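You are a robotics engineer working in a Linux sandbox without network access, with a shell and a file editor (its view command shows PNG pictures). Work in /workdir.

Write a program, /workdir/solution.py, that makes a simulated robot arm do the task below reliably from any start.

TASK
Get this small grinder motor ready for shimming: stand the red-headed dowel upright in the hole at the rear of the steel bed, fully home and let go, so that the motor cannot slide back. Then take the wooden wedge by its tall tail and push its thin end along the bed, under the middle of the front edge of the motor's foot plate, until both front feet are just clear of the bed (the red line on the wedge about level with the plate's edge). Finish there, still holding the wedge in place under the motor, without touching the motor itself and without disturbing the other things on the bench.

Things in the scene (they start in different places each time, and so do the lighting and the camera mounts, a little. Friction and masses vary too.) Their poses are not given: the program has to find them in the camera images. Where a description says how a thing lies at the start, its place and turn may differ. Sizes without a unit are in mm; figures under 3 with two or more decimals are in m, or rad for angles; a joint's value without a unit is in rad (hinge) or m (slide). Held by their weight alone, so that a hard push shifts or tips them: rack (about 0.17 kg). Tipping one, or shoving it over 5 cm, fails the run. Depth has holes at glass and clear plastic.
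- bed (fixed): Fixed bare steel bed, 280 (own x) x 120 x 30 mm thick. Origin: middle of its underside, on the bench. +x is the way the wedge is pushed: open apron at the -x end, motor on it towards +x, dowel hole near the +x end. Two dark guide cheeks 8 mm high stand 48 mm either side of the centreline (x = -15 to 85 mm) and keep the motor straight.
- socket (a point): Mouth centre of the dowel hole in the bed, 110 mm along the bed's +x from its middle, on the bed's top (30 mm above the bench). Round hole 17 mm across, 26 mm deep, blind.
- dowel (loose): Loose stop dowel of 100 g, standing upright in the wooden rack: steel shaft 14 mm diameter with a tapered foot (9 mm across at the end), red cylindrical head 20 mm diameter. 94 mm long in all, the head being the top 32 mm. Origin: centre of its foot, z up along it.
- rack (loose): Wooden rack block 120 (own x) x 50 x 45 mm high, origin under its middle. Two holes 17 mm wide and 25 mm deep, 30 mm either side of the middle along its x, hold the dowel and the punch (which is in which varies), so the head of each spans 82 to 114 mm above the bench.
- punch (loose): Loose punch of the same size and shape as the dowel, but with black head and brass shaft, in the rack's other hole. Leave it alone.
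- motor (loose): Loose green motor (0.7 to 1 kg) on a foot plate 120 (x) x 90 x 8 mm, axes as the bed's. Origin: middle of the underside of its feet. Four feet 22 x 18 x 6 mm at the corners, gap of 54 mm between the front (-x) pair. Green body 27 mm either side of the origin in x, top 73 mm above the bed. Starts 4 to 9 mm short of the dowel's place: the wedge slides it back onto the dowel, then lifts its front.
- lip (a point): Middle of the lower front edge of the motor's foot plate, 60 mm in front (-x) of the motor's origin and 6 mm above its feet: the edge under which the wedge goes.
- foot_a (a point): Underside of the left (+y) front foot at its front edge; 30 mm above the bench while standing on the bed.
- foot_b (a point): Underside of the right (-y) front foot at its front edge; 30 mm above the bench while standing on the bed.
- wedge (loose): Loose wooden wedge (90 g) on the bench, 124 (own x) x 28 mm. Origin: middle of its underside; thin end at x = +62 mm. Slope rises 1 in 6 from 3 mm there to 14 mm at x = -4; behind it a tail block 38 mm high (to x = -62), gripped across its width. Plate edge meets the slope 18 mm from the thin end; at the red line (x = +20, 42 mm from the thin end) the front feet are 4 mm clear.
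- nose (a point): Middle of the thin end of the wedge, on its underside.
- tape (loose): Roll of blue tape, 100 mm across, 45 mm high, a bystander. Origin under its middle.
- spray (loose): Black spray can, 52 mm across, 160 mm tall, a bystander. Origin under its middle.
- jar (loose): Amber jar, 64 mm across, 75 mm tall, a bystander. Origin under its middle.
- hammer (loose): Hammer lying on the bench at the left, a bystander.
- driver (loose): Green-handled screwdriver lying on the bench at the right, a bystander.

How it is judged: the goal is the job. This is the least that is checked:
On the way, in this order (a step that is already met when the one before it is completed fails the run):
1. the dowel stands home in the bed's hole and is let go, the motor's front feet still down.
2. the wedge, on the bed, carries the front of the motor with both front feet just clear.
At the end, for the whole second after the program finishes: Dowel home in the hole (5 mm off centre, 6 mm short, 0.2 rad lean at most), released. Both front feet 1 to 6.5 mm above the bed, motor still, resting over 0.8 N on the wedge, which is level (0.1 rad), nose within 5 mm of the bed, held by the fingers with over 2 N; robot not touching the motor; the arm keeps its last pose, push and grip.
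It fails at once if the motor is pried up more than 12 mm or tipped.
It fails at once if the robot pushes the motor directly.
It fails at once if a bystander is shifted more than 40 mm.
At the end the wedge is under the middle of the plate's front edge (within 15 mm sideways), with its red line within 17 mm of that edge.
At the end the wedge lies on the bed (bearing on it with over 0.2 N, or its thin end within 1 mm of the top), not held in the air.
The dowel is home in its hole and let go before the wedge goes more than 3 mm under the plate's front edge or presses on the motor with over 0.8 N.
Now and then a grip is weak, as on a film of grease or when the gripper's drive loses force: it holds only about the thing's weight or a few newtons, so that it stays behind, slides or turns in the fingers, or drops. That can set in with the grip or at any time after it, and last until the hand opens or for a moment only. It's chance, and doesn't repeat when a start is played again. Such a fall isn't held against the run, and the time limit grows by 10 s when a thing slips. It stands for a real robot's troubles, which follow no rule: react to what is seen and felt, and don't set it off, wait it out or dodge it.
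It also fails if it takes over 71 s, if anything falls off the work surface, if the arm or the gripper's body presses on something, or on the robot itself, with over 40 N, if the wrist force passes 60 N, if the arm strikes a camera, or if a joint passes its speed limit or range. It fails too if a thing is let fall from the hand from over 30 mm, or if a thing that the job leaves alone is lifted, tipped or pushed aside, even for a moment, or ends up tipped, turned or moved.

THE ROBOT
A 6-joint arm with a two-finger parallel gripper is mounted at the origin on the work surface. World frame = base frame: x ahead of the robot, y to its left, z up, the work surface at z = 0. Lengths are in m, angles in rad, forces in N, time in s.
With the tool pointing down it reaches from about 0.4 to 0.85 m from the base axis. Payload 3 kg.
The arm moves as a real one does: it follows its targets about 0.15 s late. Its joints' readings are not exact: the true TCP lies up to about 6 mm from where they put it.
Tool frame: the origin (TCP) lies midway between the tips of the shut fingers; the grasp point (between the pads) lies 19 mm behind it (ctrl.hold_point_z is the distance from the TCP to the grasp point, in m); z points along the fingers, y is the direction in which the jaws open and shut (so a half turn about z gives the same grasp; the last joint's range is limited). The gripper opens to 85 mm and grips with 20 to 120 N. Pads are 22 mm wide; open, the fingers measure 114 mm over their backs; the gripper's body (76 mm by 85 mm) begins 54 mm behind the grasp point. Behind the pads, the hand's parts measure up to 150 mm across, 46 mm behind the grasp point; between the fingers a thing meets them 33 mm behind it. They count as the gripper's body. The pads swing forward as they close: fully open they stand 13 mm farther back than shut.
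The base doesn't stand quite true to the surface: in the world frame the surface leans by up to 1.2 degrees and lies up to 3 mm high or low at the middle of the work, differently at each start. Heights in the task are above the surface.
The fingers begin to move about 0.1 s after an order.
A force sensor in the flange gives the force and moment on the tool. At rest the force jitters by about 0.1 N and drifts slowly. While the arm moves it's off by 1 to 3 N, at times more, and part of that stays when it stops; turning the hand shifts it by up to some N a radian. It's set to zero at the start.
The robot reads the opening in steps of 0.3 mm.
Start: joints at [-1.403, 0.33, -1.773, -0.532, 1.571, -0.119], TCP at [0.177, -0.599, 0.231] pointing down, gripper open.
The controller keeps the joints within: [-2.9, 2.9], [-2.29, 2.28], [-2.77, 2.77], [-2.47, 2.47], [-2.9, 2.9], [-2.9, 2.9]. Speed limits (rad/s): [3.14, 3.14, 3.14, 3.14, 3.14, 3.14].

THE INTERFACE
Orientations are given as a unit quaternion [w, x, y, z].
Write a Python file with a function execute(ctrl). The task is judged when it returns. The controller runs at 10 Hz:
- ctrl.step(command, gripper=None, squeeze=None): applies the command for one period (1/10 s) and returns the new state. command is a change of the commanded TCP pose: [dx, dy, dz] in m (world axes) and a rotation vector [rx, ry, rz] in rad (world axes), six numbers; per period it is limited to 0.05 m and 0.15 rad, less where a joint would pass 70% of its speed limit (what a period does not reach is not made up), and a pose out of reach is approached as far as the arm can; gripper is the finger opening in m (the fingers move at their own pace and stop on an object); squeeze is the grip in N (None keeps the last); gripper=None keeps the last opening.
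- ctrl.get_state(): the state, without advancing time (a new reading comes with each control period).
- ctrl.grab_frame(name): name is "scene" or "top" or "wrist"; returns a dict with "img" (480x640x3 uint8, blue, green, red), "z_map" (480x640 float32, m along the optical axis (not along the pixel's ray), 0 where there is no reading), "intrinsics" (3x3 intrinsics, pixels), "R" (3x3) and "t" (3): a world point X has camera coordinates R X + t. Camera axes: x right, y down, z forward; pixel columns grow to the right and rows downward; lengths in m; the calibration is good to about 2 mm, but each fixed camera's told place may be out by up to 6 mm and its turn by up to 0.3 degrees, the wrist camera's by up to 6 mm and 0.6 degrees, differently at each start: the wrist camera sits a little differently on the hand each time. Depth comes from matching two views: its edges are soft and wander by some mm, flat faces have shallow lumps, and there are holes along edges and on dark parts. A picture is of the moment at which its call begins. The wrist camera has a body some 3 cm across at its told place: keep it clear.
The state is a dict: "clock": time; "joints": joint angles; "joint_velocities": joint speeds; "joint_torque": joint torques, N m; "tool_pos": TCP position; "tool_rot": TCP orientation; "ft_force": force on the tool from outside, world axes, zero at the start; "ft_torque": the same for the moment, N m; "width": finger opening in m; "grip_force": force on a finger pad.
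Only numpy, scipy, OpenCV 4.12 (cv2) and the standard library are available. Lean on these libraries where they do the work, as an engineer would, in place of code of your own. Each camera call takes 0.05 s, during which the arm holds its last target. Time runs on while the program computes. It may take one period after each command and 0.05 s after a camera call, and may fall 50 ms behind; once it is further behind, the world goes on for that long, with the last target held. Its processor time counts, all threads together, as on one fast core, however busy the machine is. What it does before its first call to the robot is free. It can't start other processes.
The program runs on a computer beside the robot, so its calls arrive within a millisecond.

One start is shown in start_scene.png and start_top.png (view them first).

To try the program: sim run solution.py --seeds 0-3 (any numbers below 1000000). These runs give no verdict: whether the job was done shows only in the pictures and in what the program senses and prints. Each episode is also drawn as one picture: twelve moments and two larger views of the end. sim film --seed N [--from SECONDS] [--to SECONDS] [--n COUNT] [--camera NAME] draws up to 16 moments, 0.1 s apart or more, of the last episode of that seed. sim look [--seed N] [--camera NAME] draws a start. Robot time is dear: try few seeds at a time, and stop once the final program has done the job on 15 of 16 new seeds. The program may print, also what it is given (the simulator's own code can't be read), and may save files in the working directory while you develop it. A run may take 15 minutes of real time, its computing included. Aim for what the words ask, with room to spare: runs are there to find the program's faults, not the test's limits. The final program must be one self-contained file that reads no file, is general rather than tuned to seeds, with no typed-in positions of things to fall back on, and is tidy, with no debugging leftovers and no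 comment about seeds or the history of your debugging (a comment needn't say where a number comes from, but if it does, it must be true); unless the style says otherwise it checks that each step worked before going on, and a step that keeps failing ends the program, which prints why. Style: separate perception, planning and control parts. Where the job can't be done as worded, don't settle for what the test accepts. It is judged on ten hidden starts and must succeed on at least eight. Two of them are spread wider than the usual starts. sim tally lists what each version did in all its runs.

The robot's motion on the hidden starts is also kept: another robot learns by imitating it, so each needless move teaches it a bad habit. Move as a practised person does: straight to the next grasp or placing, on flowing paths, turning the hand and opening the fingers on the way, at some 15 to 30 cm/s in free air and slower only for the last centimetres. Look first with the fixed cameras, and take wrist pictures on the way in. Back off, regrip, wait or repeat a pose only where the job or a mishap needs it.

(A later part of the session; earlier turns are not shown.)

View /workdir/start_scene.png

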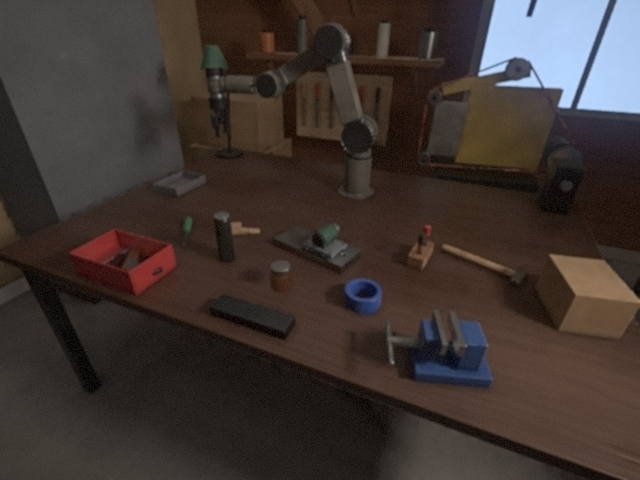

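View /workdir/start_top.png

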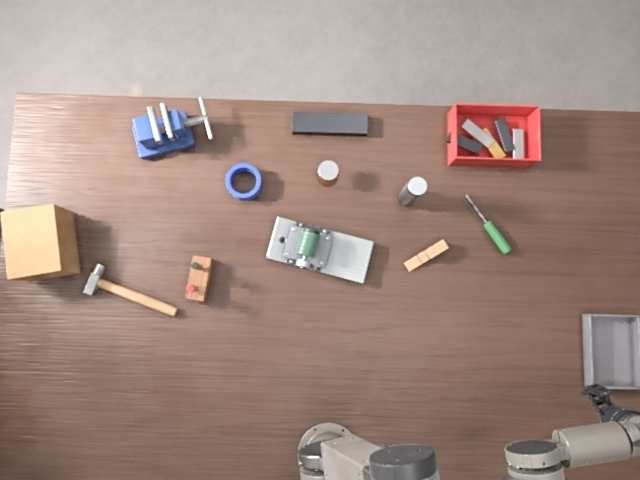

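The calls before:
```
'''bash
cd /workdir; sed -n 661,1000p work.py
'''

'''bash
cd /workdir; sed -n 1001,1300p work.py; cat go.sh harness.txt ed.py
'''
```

```text
    """Steps from start to over the goal, bowed outwards where the line is too near the base."""
    steps = stroke((goal - start) * [1, 1, 0, 1, 1], speed)
    line = start[:2] + np.cumsum(steps[:, :2], 0)
    radii = np.linalg.norm(line, axis=1)
    lack = min(NEAREST_REACH, radii[0], radii[-1]) - radii.min()
    if lack > 5 * MM:
        done = np.linalg.norm(line - start[:2], axis=1) / np.linalg.norm((goal - start)[:2])
        bow = np.diff(np.r_[0, 4 * done * (1 - done)]) * lack
        steps[:, :2] += np.outer(bow, line[radii.argmin()] / radii.min())
    return steps


def transfer(start, goal, leave, enter, terrain, body, speed):
    """One flowing move: up, across and down. The hand rises straight by at least leave, comes
    straight down by at least enter, and keeps the body's points off the terrain in between."""
    across = level_path(start, goal, speed)
    poses = start + np.cumsum(across, 0)
    on_the_way = np.minimum(spread(poses - start), spread(poses - goal)) > 3 * MM
    needed = np.where(on_the_way, terrain.clear_heights(poses, body, MARGIN), 0)
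    if on_the_way.any():
        first, last = np.flatnonzero(on_the_way)[[0, -1]]
        needed[first] = max(needed[first], start[2] + leave if leave else 0)
        needed[last] = max(needed[last], goal[2] + enter if enter else 0)
    peak = max(start[2], goal[2], needed.max() + 8 * MM)
    up, down = stroke(upward(peak - start[2]), RISE_SPEED), stroke(upward(goal[2] - peak), RISE_SPEED)

    def is_clear(steps, delay):
        z = start[2] + np.cumsum(overlay(steps, 0 * across, delay)[:, 2])
        return (z[delay:delay + len(across)] >= needed - 0.1 * MM).all()

    delay = next(d for d in range(len(up) + 1) if is_clear(up, d))
    end = delay + len(across)
    fall = next(d for d in range(max(0, end - len(down)), end + len(up) + 1)
                if is_clear(overlay(up, down, d), delay))
    return overlay(overlay(up, down, fall), across, delay)


# ----------------------------------------------------------------------------------- control

MOST_SHIFT = 0.045          # in one tick
MOST_TURN = 0.145
BUMP_FORCE = 35.0
JAM_FORCE = 30.0
TOUCH_FORCE = 3.5
STIFFNESS = 14 / MM         # of the arm against a hard surface


class Arm:
    """Streams a queue of pose steps to the robot. Moves and corrections add up in the queue."""

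    def __init__(self, ctrl, bench):
        self.ctrl, self.bench = ctrl, bench
        self.state = ctrl.get_state()
        self.sent = self.tool_in_world()
        self.target = self.hand.pose
        self.queue = np.zeros((0, 5))
        self.forces = deque([self.force], maxlen=8)
        self.zero = self.force
        self.mount_error = np.zeros(3)
        self.opening = self.squeeze = None

    def tool_in_world(self):
        turn = Rotation.from_quat(np.roll(self.state["tool_rot"], -1))
        return Frame(turn.as_matrix(), self.state["tool_pos"])

    @property
    def hand(self):
        return self.bench.inv @ self.tool_in_world() @ FLIP

    @property
    def goal(self):
        return self.target + self.queue.sum(0)

    @property
    def force(self):
        return np.asarray(self.state["ft_force"])

    @property
    def width(self):
        return self.state["width"]

    @property
    def is_slack(self):
        return self.state["grip_force"] < 10

    @property
    def felt(self):
        return self.force - self.zero

    def remaining(self):
        """How far the hand still has to go: across (turns included) and down."""
        rest = self.hand.pose - self.goal
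        rest[3] = wrap(rest[3])
        return spread(rest), rest[2]

    def tare(self):
        """Take the present force reading as no contact; its offset wanders as the arm moves."""
        self.zero = np.mean(list(self.forces)[-3:], 0)

    def view(self, shot):
        camera = self.bench.inv @ told_camera(shot)
        return View(shot, camera.moved(self.hand.R @ self.mount_error), self.hand)

    def look(self):
        self.state = self.ctrl.get_state()
        return self.view(self.ctrl.grab_frame("wrist"))

    def look_from(self, name):
        shot = self.ctrl.grab_frame(name)
        return View(shot, self.bench.inv @ told_camera(shot))

    def add(self, steps):
        """Start a move as the one in progress dies away."""
        self.queue = overlay(self.queue, steps, max(0, len(self.queue) - 2))

    def steer(self, goal):
        """Bend the move in progress so that it ends at goal."""
        change = goal - self.goal
        ticks = 3 if np.hypot(spread(change), change[2]) < 4 * MM else 5
        self.queue = overlay(self.queue, np.outer(ease(ticks, ticks), change))

    def brake(self):
        """Drop the rest of the move and come smoothly to rest."""
        self.queue = np.outer([0.6, 0.2], self.queue[:1].sum(0))
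        self.finish()

    def stop(self):
        """Drop the rest of the move."""
        self.queue = self.queue[:0]

    def unload(self):
        """Stop, and give up whatever part of the last target the hand has not reached."""
        self.stop()
        self.target[:3] = self.hand.p

    def send(self):
        wanted = self.bench @ Frame.at(*self.target) @ FLIP
        shift = wanted.p - self.sent.p
        turn = Rotation.from_matrix(wanted.R @ self.sent.R.T).as_rotvec()
        shift *= MOST_SHIFT / max(np.linalg.norm(shift), MOST_SHIFT)
        turn *= MOST_TURN / max(np.linalg.norm(turn), MOST_TURN)
        self.sent = Frame(Rotation.from_rotvec(turn).as_matrix() @ self.sent.R, self.sent.p + shift)
        self.state = self.ctrl.step(np.r_[shift, turn], gripper=self.opening, squeeze=self.squeeze)

    def tick(self, step=0.0):
        """One control period: the next queued step plus step. A hard bump ends the move."""
        self.target = self.target + self.queue[:1].sum(0) + step
        self.queue = self.queue[1:]
        self.send()
        jolt = self.force - np.median(self.forces, 0)
        if np.linalg.norm(jolt) > BUMP_FORCE:
            self.unload()
            self.target[:3] += MM * jolt / np.linalg.norm(jolt)
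            self.send()
            raise Mishap("the hand met something in its way")
        self.forces.append(self.force)

    def finish(self):
        while len(self.queue):
            self.tick()

    def wait(self, ticks):
        for _ in range(ticks):
            self.tick()

    def grip(self, squeeze):
        """Close the fingers until they stop."""
        self.opening, self.squeeze = 0.0, squeeze
        for count in range(15):
            before = self.width
            self.tick()
            if count >= 2 and abs(self.width - before) < 0.7 * MM:
                break

    def release(self, opening):
        """Open the fingers, waiting only until they are well off the thing."""
        self.opening = opening
        for _ in range(10):
            if self.width > opening - 14 * MM:
                break
            self.tick()

    def press_down(self, drop):
        """Lower what is held by about drop, until it is felt to rest or gets away, giving way
        to pushes from the side."""
        self.tare()
        width = self.width
        self.add(stroke(upward(min(0, self.target[2] - self.goal[2] - drop)), INSERT_SPEED))
        floor = self.goal[2] - 4 * MM
        while self.target[2] > floor:
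            felt = self.felt
            if felt[2] > TOUCH_FORCE + np.linalg.norm(felt[:2]) or self.width < width - 4 * MM:
                self.unload()
                return
            aside = 0.3 * (felt[:2] - np.clip(felt[:2], -3, 3)) / STIFFNESS
            self.tick(np.r_[aside, min(0, -0.5 * MM - self.queue[:1, 2].sum()), 0, 0])


class Slide:
    """Control of the wedge's push. Sticky joints make the hand dip by millimetres as a move
    changes direction, so it runs in level, comes down on a shallow slope and yields to force."""

    RUN_IN_HEIGHT = 3.2 * MM

    def __init__(self, height):
        self.advance, self.give, self.height = 0.0, 0.0, 0.0
        self.landed = height < MM

    def step(self, aimed, stop_at, support, settled):
        """The next step (along, across, up) towards depth stop_at, for a wedge whose target is
        aimed (depth, offset, height) and which the bed pushes up with the force support.
        The height is left alone until the move that brought the wedge has settled."""
        depth, offset, height = aimed
        fastest = (6 * MM if depth < -22 * MM else 3.8 * MM) * np.clip((24 - support) / 16, 0.25, 1)
        self.advance = np.clip(0.6 * (stop_at - depth) + 0.4 * MM, 0, min(fastest, self.advance + 3 * MM))
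        across = np.clip(-0.3 * offset, -MM, MM) if depth < 16 * MM else 0

        slope = np.clip(-0.16 * (depth + self.advance + 3 * MM), 0, self.RUN_IN_HEIGHT)
        self.landed = self.landed or support > 4 or slope == 0 or self.advance < 0.5 * MM
        if self.landed:
            # Near the end, a target left above the bed would let the wedge creep up off it.
            wanted = 13 if depth > 30 * MM and self.height > -0.3 * MM else 6
            self.height += 0.025 * MM * np.clip(support - wanted, -10, 12)
            self.height = np.clip(self.height, -4 * MM, 4 * MM)
        else:
            self.height = slope
        self.give += 0.6 * (0.08 * MM * max(support, 0) - self.give)
        rise = 0.85 * (self.height + self.give - height) if settled else 0
        return np.array([self.advance, across, np.clip(rise, -1.2 * MM, 1.5 * MM)])


# --------------------------------------------------------------------------------------- job

TRIES = 5
SLIP = 4 * MM
LOOKOUT_HEIGHT = 0.17
FEET_CLEAR = (2 * MM, 5.8 * MM)

Part = namedtuple("Part", "name width opening squeeze shell")
DOWEL = Part("dowel", 20 * MM, 46 * MM, 35, DOWEL_SHELL)
WEDGE = Part("wedge", 28 * MM, 50 * MM, 70, WEDGE_SHELL)


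def slip(part, before, now):
    """How far a part has moved along the pads."""
    return np.linalg.norm((now(part.shell) - before(part.shell))[:, ::2], axis=1).max()


class Job:
    """What is known of the scene, and the steps of the job."""

    def __init__(self, ctrl):
        top, wrist = ctrl.grab_frame("top"), ctrl.grab_frame("wrist")
        bench = find_bench(top)
        self.arm = Arm(ctrl, bench)
        self.arm.mount_error = wrist_mount_error(self.arm.view(wrist))
        survey = HeightMap(View(top, bench.inv @ told_camera(top)))
        bed = survey.bed()
        self.socket, self.lip = bed @ Frame(p=(SOCKET_X, 0, 0)), bed @ Frame(p=(LIP_X, 0, 0))
        self.dowel, self.wedge = survey.racked_dowel(), survey.wedge()
        self.rack_hole = dowel_approach(self.dowel, bed.pose[3])
        self.obstacles = survey.obstacles()
        self.forget(self.dowel, (-22, -22, 30), (22, 22, 120))
        self.forget(self.wedge, (-72, -24, -10), (72, 24, 55))
        self.held = None        # the frame, in the hand, of what it holds
        self.surroundings = {}  # the terrain round each part that has fallen

    def run(self):
        self.persist("setting the dowel", self.set_dowel)
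        self.obstacles = np.vstack([self.obstacles, self.socket(DOWEL_SHELL) - (0, 0, SOCKET_DEPTH)])
        self.held = None
        self.persist("driving the wedge", self.drive_wedge)

    def persist(self, name, step):
        for attempt in range(TRIES):
            try:
                return step(attempt > 0)
            except Mishap as mishap:
                print(f"Trouble {name}: {mishap}.")
        raise Failure(f"{name} went wrong {TRIES} times")

    # The map of the scene

    def forget(self, frame, low, high):
        self.obstacles = self.obstacles[~between(frame.inv(self.obstacles) / MM, low, high).all(1)]

    def shift_map(self, shift):
        """Carry a correction found with the wrist camera over to all that has been located."""
        self.rack_hole, self.dowel, self.socket, self.lip, self.wedge = (
            frame.moved(shift) for frame in (self.rack_hole, self.dowel, self.socket, self.lip, self.wedge))
        self.obstacles = self.obstacles + shift

    def roomiest(self, pose, choices):
        """The first choice for which pose(choice) leaves the hand room, or else the least cramped."""
        poses = np.array([pose(choice) for choice in choices])
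        lack = Terrain(self.obstacles).clear_heights(poses, HAND, 8 * MM) - poses[:, 2]
        dbg('lack', lack / MM)
        return choices[np.maximum(lack, 10 * MM).argmin()]

    # Steps that both parts share

    def go(self, goal, leave, enter, load=None):
        body, speed = (HAND, FREE_SPEED) if load is None else (np.vstack([HAND, load]), CARRY_SPEED)
        self.arm.add(transfer(self.arm.goal, goal, leave, enter, Terrain(self.obstacles), body, speed))

    def reach(self, part, goal, sight):
        """Move to a grasp, correcting it by sight (view -> grasp or None) on the way in."""
        arm = self.arm
        arm.opening = part.opening
        above = arm.goal[2] - goal[2]
        if spread(goal - arm.goal) < 15 * MM and above < 65 * MM:
            arm.add(stroke(goal - arm.goal, 0.1))
            arm.finish()
            return
        self.go(goal, max(0, 45 * MM - above), 62 * MM)
        gates = [50 * MM, 12 * MM]
        while len(arm.queue):
            arm.tick()
            across, down = arm.remaining()
            if not gates or across > gates[0]:
                continue
            if down > 38 * MM:
                goal = sight(arm.look())
                dbg('sight', part.name, goal is not None and (goal - arm.goal) / MM, across, down)
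                if goal is not None:
                    arm.steer(goal)
                    gates.pop(0)
            elif len(gates) == 2 and arm.queue[:, 2].max(initial=0) < 0.5 * MM:
                arm.stop()
                raise Mishap(f"the {part.name} is not where it was expected")

    def has(self, part):
        return self.arm.opening == 0 and abs(self.arm.width - part.width) < 4.5 * MM

    def take(self, part, see_held):
        self.arm.tare()
        self.arm.grip(part.squeeze)
        self.held = see_held(self.arm.look()) if self.has(part) else None
        dbg('take', self.arm.width, self.arm.state['grip_force'], self.held and self.held.pose / MM)
        if not self.held:
```

```text
            self.arm.release(part.opening)
            raise Mishap(f"the fingers did not close on the {part.name}")

    def carry(self, part, goal, leave, enter, see_held, sight):
        """Carry a part to goal(). Pictures are taken as it lifts off and now and then on the way,
        to follow its slips, and twice on the way in, for sight(view) to correct the goal."""
        arm = self.arm
        start, rested, gripped = arm.hand.p, (arm.hand @ self.held)(part.shell)[:, 2].min(), self.held
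        self.go(goal(), leave, enter, self.held(part.shell))
        rises, gates, looked = [8 * MM, 22 * MM], [60 * MM, 16 * MM], 0
        for count in range(120):
            arm.tick()
            if not self.has(part):
                arm.brake()
                raise Mishap(f"the {part.name} slipped out of the fingers")
            moved = arm.hand.p - start
            lifting = np.linalg.norm(moved[:2]) < 6 * MM
            near = gates and arm.remaining()[0] < gates[0]
            risen = rises and moved[2] > rises[0]
            if near or risen or count - looked > 6:
                view, looked, rises = arm.look(), count, [rise for rise in rises if rise > moved[2]]
                self.held = see_held(view) or self.held
                slipped = slip(part, gripped, self.held) > SLIP
                dbg('carry', self.held.pose / MM, slipped, arm.state['grip_force'])
                if lifting and not near and (slipped or arm.is_slack):
                    self.put_back(part, start, rested, see_held)
                    raise Mishap(f"the {part.name} slid in the fingers")
                sighted = near and sight(view)
                if sighted:
                    gates.pop(0)
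                if sighted or slipped:
                    gripped = self.held
                    dbg('steer', (goal() - arm.goal) / MM, (arm.hand.p - arm.goal[:3]) / MM)
                    arm.steer(goal())
            if not gates and len(arm.queue) <= 3:
                return
            if near and not len(arm.queue) and np.hypot(*arm.remaining()) < 4 * MM:
                break
        if len(gates) == 2:
            raise Failure(f"the {part.name}'s place is not to be seen")

    def put_back(self, part, start, rested, see_held):
        """Let go of a part that slid as it was lifted, lowering it first if it has come up."""
        def clearance(hand):
            return (hand @ self.held)(part.shell)[:, 2].min() - rested

        arm = self.arm
        arm.stop()
        arm.steer(np.r_[start[:2], arm.goal[2:]])
        if clearance(arm.hand) > 4 * MM:
            arm.finish()
            self.held = see_held(arm.look()) or self.held
            if self.has(part):
                arm.press_down(clearance(Frame.at(*arm.goal)))
        arm.release(part.opening)
        arm.finish()

    def search(self, part, see_fallen, hints):
        """Find a part that got away, first below the hand and then where a fixed camera hints."""
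        arm = self.arm
        found = self.watch(part, arm.goal[:2], see_fallen)
        if found:
            return found
        spots = [blob[:, :2].mean(0) for name in ("top", "scene")
                 for blob in hints(HeightMap(arm.look_from(name)))]
        spots = sorted((spot for spot in spots if 0.36 < np.linalg.norm(spot) < FARTHEST_REACH),
                       key=lambda spot: np.linalg.norm(spot - arm.goal[:2]))
        for spot in spots[:3]:
            found = self.watch(part, spot, see_fallen)
            if found:
                return found
        raise Failure(f"the {part.name} got away and is not found lying as it can be picked up")

    def watch(self, part, spot, see_fallen):
        """Look down from over a spot until the part, if it is there, has come to rest."""
        arm = self.arm
        self.go(within_turn(np.r_[spot, LOOKOUT_HEIGHT, arm.goal[3], 0], arm.goal[3]), 0, 0)
        arm.finish()
        found = None
        for count in range(12):
            arm.wait(2)
            view = arm.look()
            before, found = found, see_fallen(view)
            dbg('search', found and (found.pose / MM, found.lean))
            if not found and not before and count > 0:
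                return None
            if found and before and np.linalg.norm(found.p - before.p) < 2 * MM:
                break
        if found:
            around = HeightMap(view).obstacles()
            gaps = cKDTree(found(part.shell)).query(around, distance_upper_bound=0.02)[0]
            self.surroundings[part.name] = Terrain(around[gaps > 14 * MM])
        return found

    def with_room(self, part, grasp):
        """The grasp of a fallen part, raised a little if the hand would meet what lies round it."""
        if part.name not in self.surroundings:
            return grasp
        lack = self.surroundings[part.name].clear_heights([grasp], HAND, 2 * MM)[0] - grasp[2]
        dbg('room', lack)
        if lack > 9 * MM:
            raise Failure(f"the {part.name} has fallen where the hand has no room to take it")
        return grasp + upward(max(lack, 0))

    # The dowel

    def set_dowel(self, again):
        if again and not self.has(DOWEL):
            self.find_dowel()
            if self.is_home(self.dowel):
                return
        if not self.has(DOWEL):
            self.pick_dowel(again)
        self.carry_dowel()
        self.insert_dowel()

    def is_home(self, dowel):
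        foot = self.socket.inv(dowel.p)
        return np.linalg.norm(foot[:2]) < 6 * MM and foot[2] < 3 * MM - SOCKET_DEPTH and dowel.lean < 0.2

    def see_dowel_in_hand(self, view):
        return see_held_dowel(view, self.held)

    def find_dowel(self):
        self.arm.release(DOWEL.opening)
        self.arm.wait(2)
        view = self.arm.look()
        for hole in (self.socket.moved((0, 0, -SOCKET_DEPTH)), self.rack_hole):
            dowel = see_dowel(view, hole)
            if dowel and dowel.lean < 0.3 and np.linalg.norm(dowel.p - hole.p) < 12 * MM:
                self.dowel = dowel
                return
        self.dowel = self.search(DOWEL, see_fallen_dowel, HeightMap.red_heads)

    def dowel_grasp(self):
        """The jaws shut over the hole that a dowel stands in, so that they right it if it leans."""
        yaw = self.socket.pose[3]
        if self.dowel.lean > 0.35:
            return self.with_room(DOWEL, lying_dowel_grasp(self.dowel, yaw))
        head = self.dowel((0, 0, HEAD_MIDDLE)) - (0, 0, HEAD_MIDDLE)
        hole = min(self.rack_hole, self.socket, key=lambda frame: np.linalg.norm(frame.p - head))
        foot = hole.inv(head)
        if np.linalg.norm(foot[:2]) < 16 * MM:
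            foot[1] = 0
        return within_turn((hole @ Frame(p=foot) @ DOWEL_GRIP).pose, yaw - 0.5, np.pi)

    def pick_dowel(self, again):
        def sight(view):
            dowel = see_dowel(view, self.dowel)
            if dowel and again:
                self.dowel = dowel
            elif dowel:
                self.shift_map(dowel((0, 0, HEAD_MIDDLE)) - self.dowel((0, 0, HEAD_MIDDLE)))
            return dowel and self.dowel_grasp()

        self.reach(DOWEL, self.dowel_grasp(), sight)
        expected = self.arm.hand.inv @ self.dowel
        self.held = Frame.along(expected.R[:, 2], expected.p)
        self.take(DOWEL, self.see_dowel_in_hand)

    def carry_dowel(self):
        def over_socket(height, turn):
            return holding_at(self.socket((0, 0, height)), self.held, self.socket.pose[3] + turn)

        def sight(view):
            socket = see_socket(view, self.socket)
            if socket:
                self.shift_map(socket.p - self.socket.p)
            return socket

        turn = self.roomiest(lambda turn: over_socket(-SOCKET_DEPTH, turn), (0, 0.25, -0.25, 0.5, -0.5))
        self.carry(DOWEL, lambda: over_socket(14 * MM, turn), 38 * MM, 16 * MM, self.see_dowel_in_hand, sight)

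    def insert_dowel(self):
        arm = self.arm
        arm.press_down(self.socket.inv((Frame.at(*arm.target) @ self.held).p)[2] + SOCKET_DEPTH)
        self.held = self.see_dowel_in_hand(arm.look()) or self.held
        dbg('inserted', self.socket.inv((arm.hand @ self.held).p) / MM, self.held.pose / MM)
        if self.has(DOWEL) and self.socket.inv((arm.hand @ self.held).p)[2] > -15 * MM:
            arm.add(stroke(upward(25 * MM), 0.1))
            arm.finish()
            raise Mishap("the dowel did not go into the hole")
        arm.release(DOWEL.opening)
        dowel = see_dowel(arm.look(), self.socket.moved((0, 0, -SOCKET_DEPTH)))
        dbg('released', dowel and (self.socket.inv(dowel.p) / MM, dowel.lean))
        if not dowel or not self.is_home(dowel):
            raise Mishap("the dowel is not seen to be home")

    # The wedge

    def drive_wedge(self, again):
        if again and not self.has(WEDGE):
            self.find_wedge()
        if not self.has(WEDGE):
            self.pick_wedge()
        depth, offset, height = self.nose(self.arm.hand)
        askew = abs(wrap((self.arm.hand @ self.held).pose[3] - self.lip.pose[3])) > 0.1
        on_apron = abs(height) < 6 * MM and depth > -55 * MM and abs(offset) < 45 * MM
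        if not on_apron or (depth < 0 and (askew or abs(offset) > 8 * MM)):
            self.carry_wedge()
        lifts = self.push_wedge()
        if not between(lifts, *FEET_CLEAR).all():
            raise Failure(f"the wedge is in but the front feet are {(lifts / MM).round(1)} mm up")
        print(f"Done: the dowel is home and the front feet are {lifts.mean() / MM:.1f} mm clear.")

    def nose(self, hand):
        """How far the held wedge's thin end is under the plate and off its middle, and how far
        the wedge's middle is above the bed."""
        wedge = self.lip.inv @ hand @ self.held
        return np.r_[wedge((NOSE_X, 0, 0))[:2], wedge.p[2]]

    def see_wedge_in_hand(self, view):
        nose = self.nose(view.hand)
        covered = max(nose[0] + 5 * MM, 0) if abs(nose[1]) < 45 * MM else 0
        return see_held_wedge(view, self.held, NOSE_X - covered)

    def find_wedge(self):
        arm = self.arm
        arm.release(WEDGE.opening)
        arm.wait(2)
        view = arm.look()
        between_fingers = self.held and self.see_wedge_in_hand(view)
        self.wedge = ((between_fingers and view.hand @ between_fingers) or see_wedge(view, self.wedge)
                      or self.search(WEDGE, see_fallen_wedge, HeightMap.wooden_things))

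    def pick_wedge(self):
        def grasp():
            return self.with_room(WEDGE, within_turn((self.wedge @ WEDGE_GRIP).pose, self.lip.pose[3]))

        def sight(view):
            wedge = see_wedge(view, self.wedge) if self.wedge.lean < 0.08 else see_fallen_wedge(view)
            self.wedge = wedge or self.wedge
            return wedge and grasp()

        self.reach(WEDGE, grasp(), sight)
        self.held = self.arm.hand.inv @ self.wedge
        self.take(WEDGE, self.see_wedge_in_hand)

    def carry_wedge(self):
        def before_lip(run_in):
            target = self.lip((-run_in - NOSE_X, 0, Slide.RUN_IN_HEIGHT))
            return holding_at(target, self.held, self.lip.pose[3])

        def sight(view):
            lip = see_plate(view, self.lip)[0] or see_apron(view, self.lip)
            self.lip = lip or self.lip
            return lip

        run_in = self.roomiest(before_lip, (44 * MM, 32 * MM, 20 * MM))
        self.carry(WEDGE, lambda: before_lip(run_in), 15 * MM, 10 * MM, self.see_wedge_in_hand, sight)
        self.arm.tare()

    def push_wedge(self):
        """Glide the wedge onto the bed and slide it in up to its red line; returns the feet's lifts."""
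        arm = self.arm
        gripped, slide, steady = self.held, Slide(self.nose(arm.hand)[2]), 0
        for _ in range(70):
            view = arm.look()
            held = self.see_wedge_in_hand(view)
            lip, lifts = see_plate(view, self.lip)
            self.held, self.lip = held or self.held, lip or self.lip
            (depth, _, height), aimed = self.nose(arm.hand), self.nose(Frame.at(*arm.goal))
            dbg('push', self.nose(arm.hand) / MM, aimed / MM, bool(held), lip and lifts / MM, arm.felt)
            settled = not len(arm.queue)
            self.check_push(gripped, on_bed=settled and height < 2 * MM)

            high_enough = lip and lifts.mean() > 4.6 * MM
            bearing = arm.felt[2] > (1.5 if aimed[2] < 0.6 * MM else 9)
            steady = steady + 1 if bearing and (high_enough or depth > RED_LINE_DEPTH - 2.5 * MM) else 0
            if steady >= 3 and held and lip:
                return lifts

            if depth < 0 and height > 2.4 * MM:
                stop_at = -4 * MM           # too high to pass under the plate
            elif high_enough or not held or (not lip and aimed[0] > 15 * MM):
                stop_at = aimed[0] - MM
            else:
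                stop_at = RED_LINE_DEPTH
            arm.tick(np.r_[self.lip.R @ slide.step(aimed, stop_at, arm.felt[2], settled), 0, 0])
        raise Mishap("the wedge does not get home")

    def check_push(self, gripped, on_bed):
        arm = self.arm
        if not self.has(WEDGE):
            raise Mishap("the wedge slipped out of the fingers")
        if on_bed and (arm.is_slack or slip(WEDGE, gripped, self.held) > SLIP or self.held.lean > 0.12):
            arm.unload()
            arm.release(WEDGE.opening)
            raise Mishap("the wedge is loose in the fingers")
        if np.linalg.norm(arm.felt[:2]) > JAM_FORCE:
            arm.unload()
            raise Failure("the wedge jams under the motor")


def execute(ctrl):
    try:
        Job(ctrl).run()
    except Failure as reason:
        print(f"Stopped: {reason}.")
cat work.py harness.txt > dev.py; [ -n "$2" ] && echo "FAULT=$2" >> dev.py
sim run dev.py --seeds $1 | grep -v -E " carry .*False| push | lack|steer|sight|room" | cut -c1-170

_ctrl=None
FAULT=None;POST=False
np.set_printoptions(precision=1,suppress=True,linewidth=200)
def dbg(*a):
    print('%.2f'%_ctrl.get_state()['clock'],*[round(x,4) if isinstance(x,float) else x for x in a])
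class _Rec:
    def __init__(s,c): s.c=c;s.log=[];s.n=0;s.shots=[];s.hold_point_z=c.hold_point_z
    def get_state(s): return s.c.get_state()
    def step(s,cmd,gripper=None,squeeze=None):
        if FAULT:
            w=s.c.get_state()
            if s.n or (gripper==0 and w['grip_force']>20 and abs(w['width']-FAULT[0])<.004): s.n+=1
            if FAULT[1]<=s.n<FAULT[1]+FAULT[2]: gripper=FAULT[0]+FAULT[3]
        st=s.c.step(cmd,gripper=gripper,squeeze=squeeze);s.log.append((np.array(cmd),gripper,st));return st
    def grab_frame(s,n):
        st=s.c.get_state();f=s.c.grab_frame(n);s.shots.append((n,f,st));return f
_execute=execute
def execute(ctrl):
    import pickle,os,traceback
    global _ctrl
    _ctrl=r=_Rec(ctrl)
    try:
        if POST:
            j=Job(r);j.run();a=j.arm;a.release(.05);j.go(np.r_[j.socket.p[:2],.13,a.goal[3],0],.04,0);a.finish();a.wait(3)
            d=see_dowel(a.look(),j.socket.moved((0,0,-.026)));print('POST',j.socket.inv(d.p)*1e3,j.socket.inv(d((0,0,.026)))*1e3,d.lean)
        else: _execute(r)
    except Exception: print(traceback.format_exc())
    f0=r.get_state();[r.step(np.zeros(6)) for _ in range(10)];f1=r.get_state()
    print('after 1s: dF',f1['ft_force']-f0['ft_force'],'dp',(f1['tool_pos']-f0['tool_pos'])*1e3,'grip',round(f1['grip_force']))
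    r.grab_frame('wrist')
    n=len([f for f in os.listdir('data') if f.startswith('r')])
    print('record',n)
    pickle.dump((r.log,None),open('data/r%d.pkl'%n,'wb'))
    for k in range(0,len(r.shots),30):
        pickle.dump([(a,dict(f,z_map=(f['z_map']*2e4).clip(0,65535).astype('uint16')),st) for a,f,st in r.shots[k:k+30]],open('data/f%d_%02d.pkl'%(n,k//30),'wb'))
s=open('work.py').read()
def rep(a,b):
    global s
    assert s.count(a)==1,(s.count(a),a)
    s=s.replace(a,b)
def block(a,b,new):
    global s
    i=s.index(a);j=s.index(b,i)
    s=s[:i]+new+s[j:]
def save(): open('work.py','w').write(s)
```

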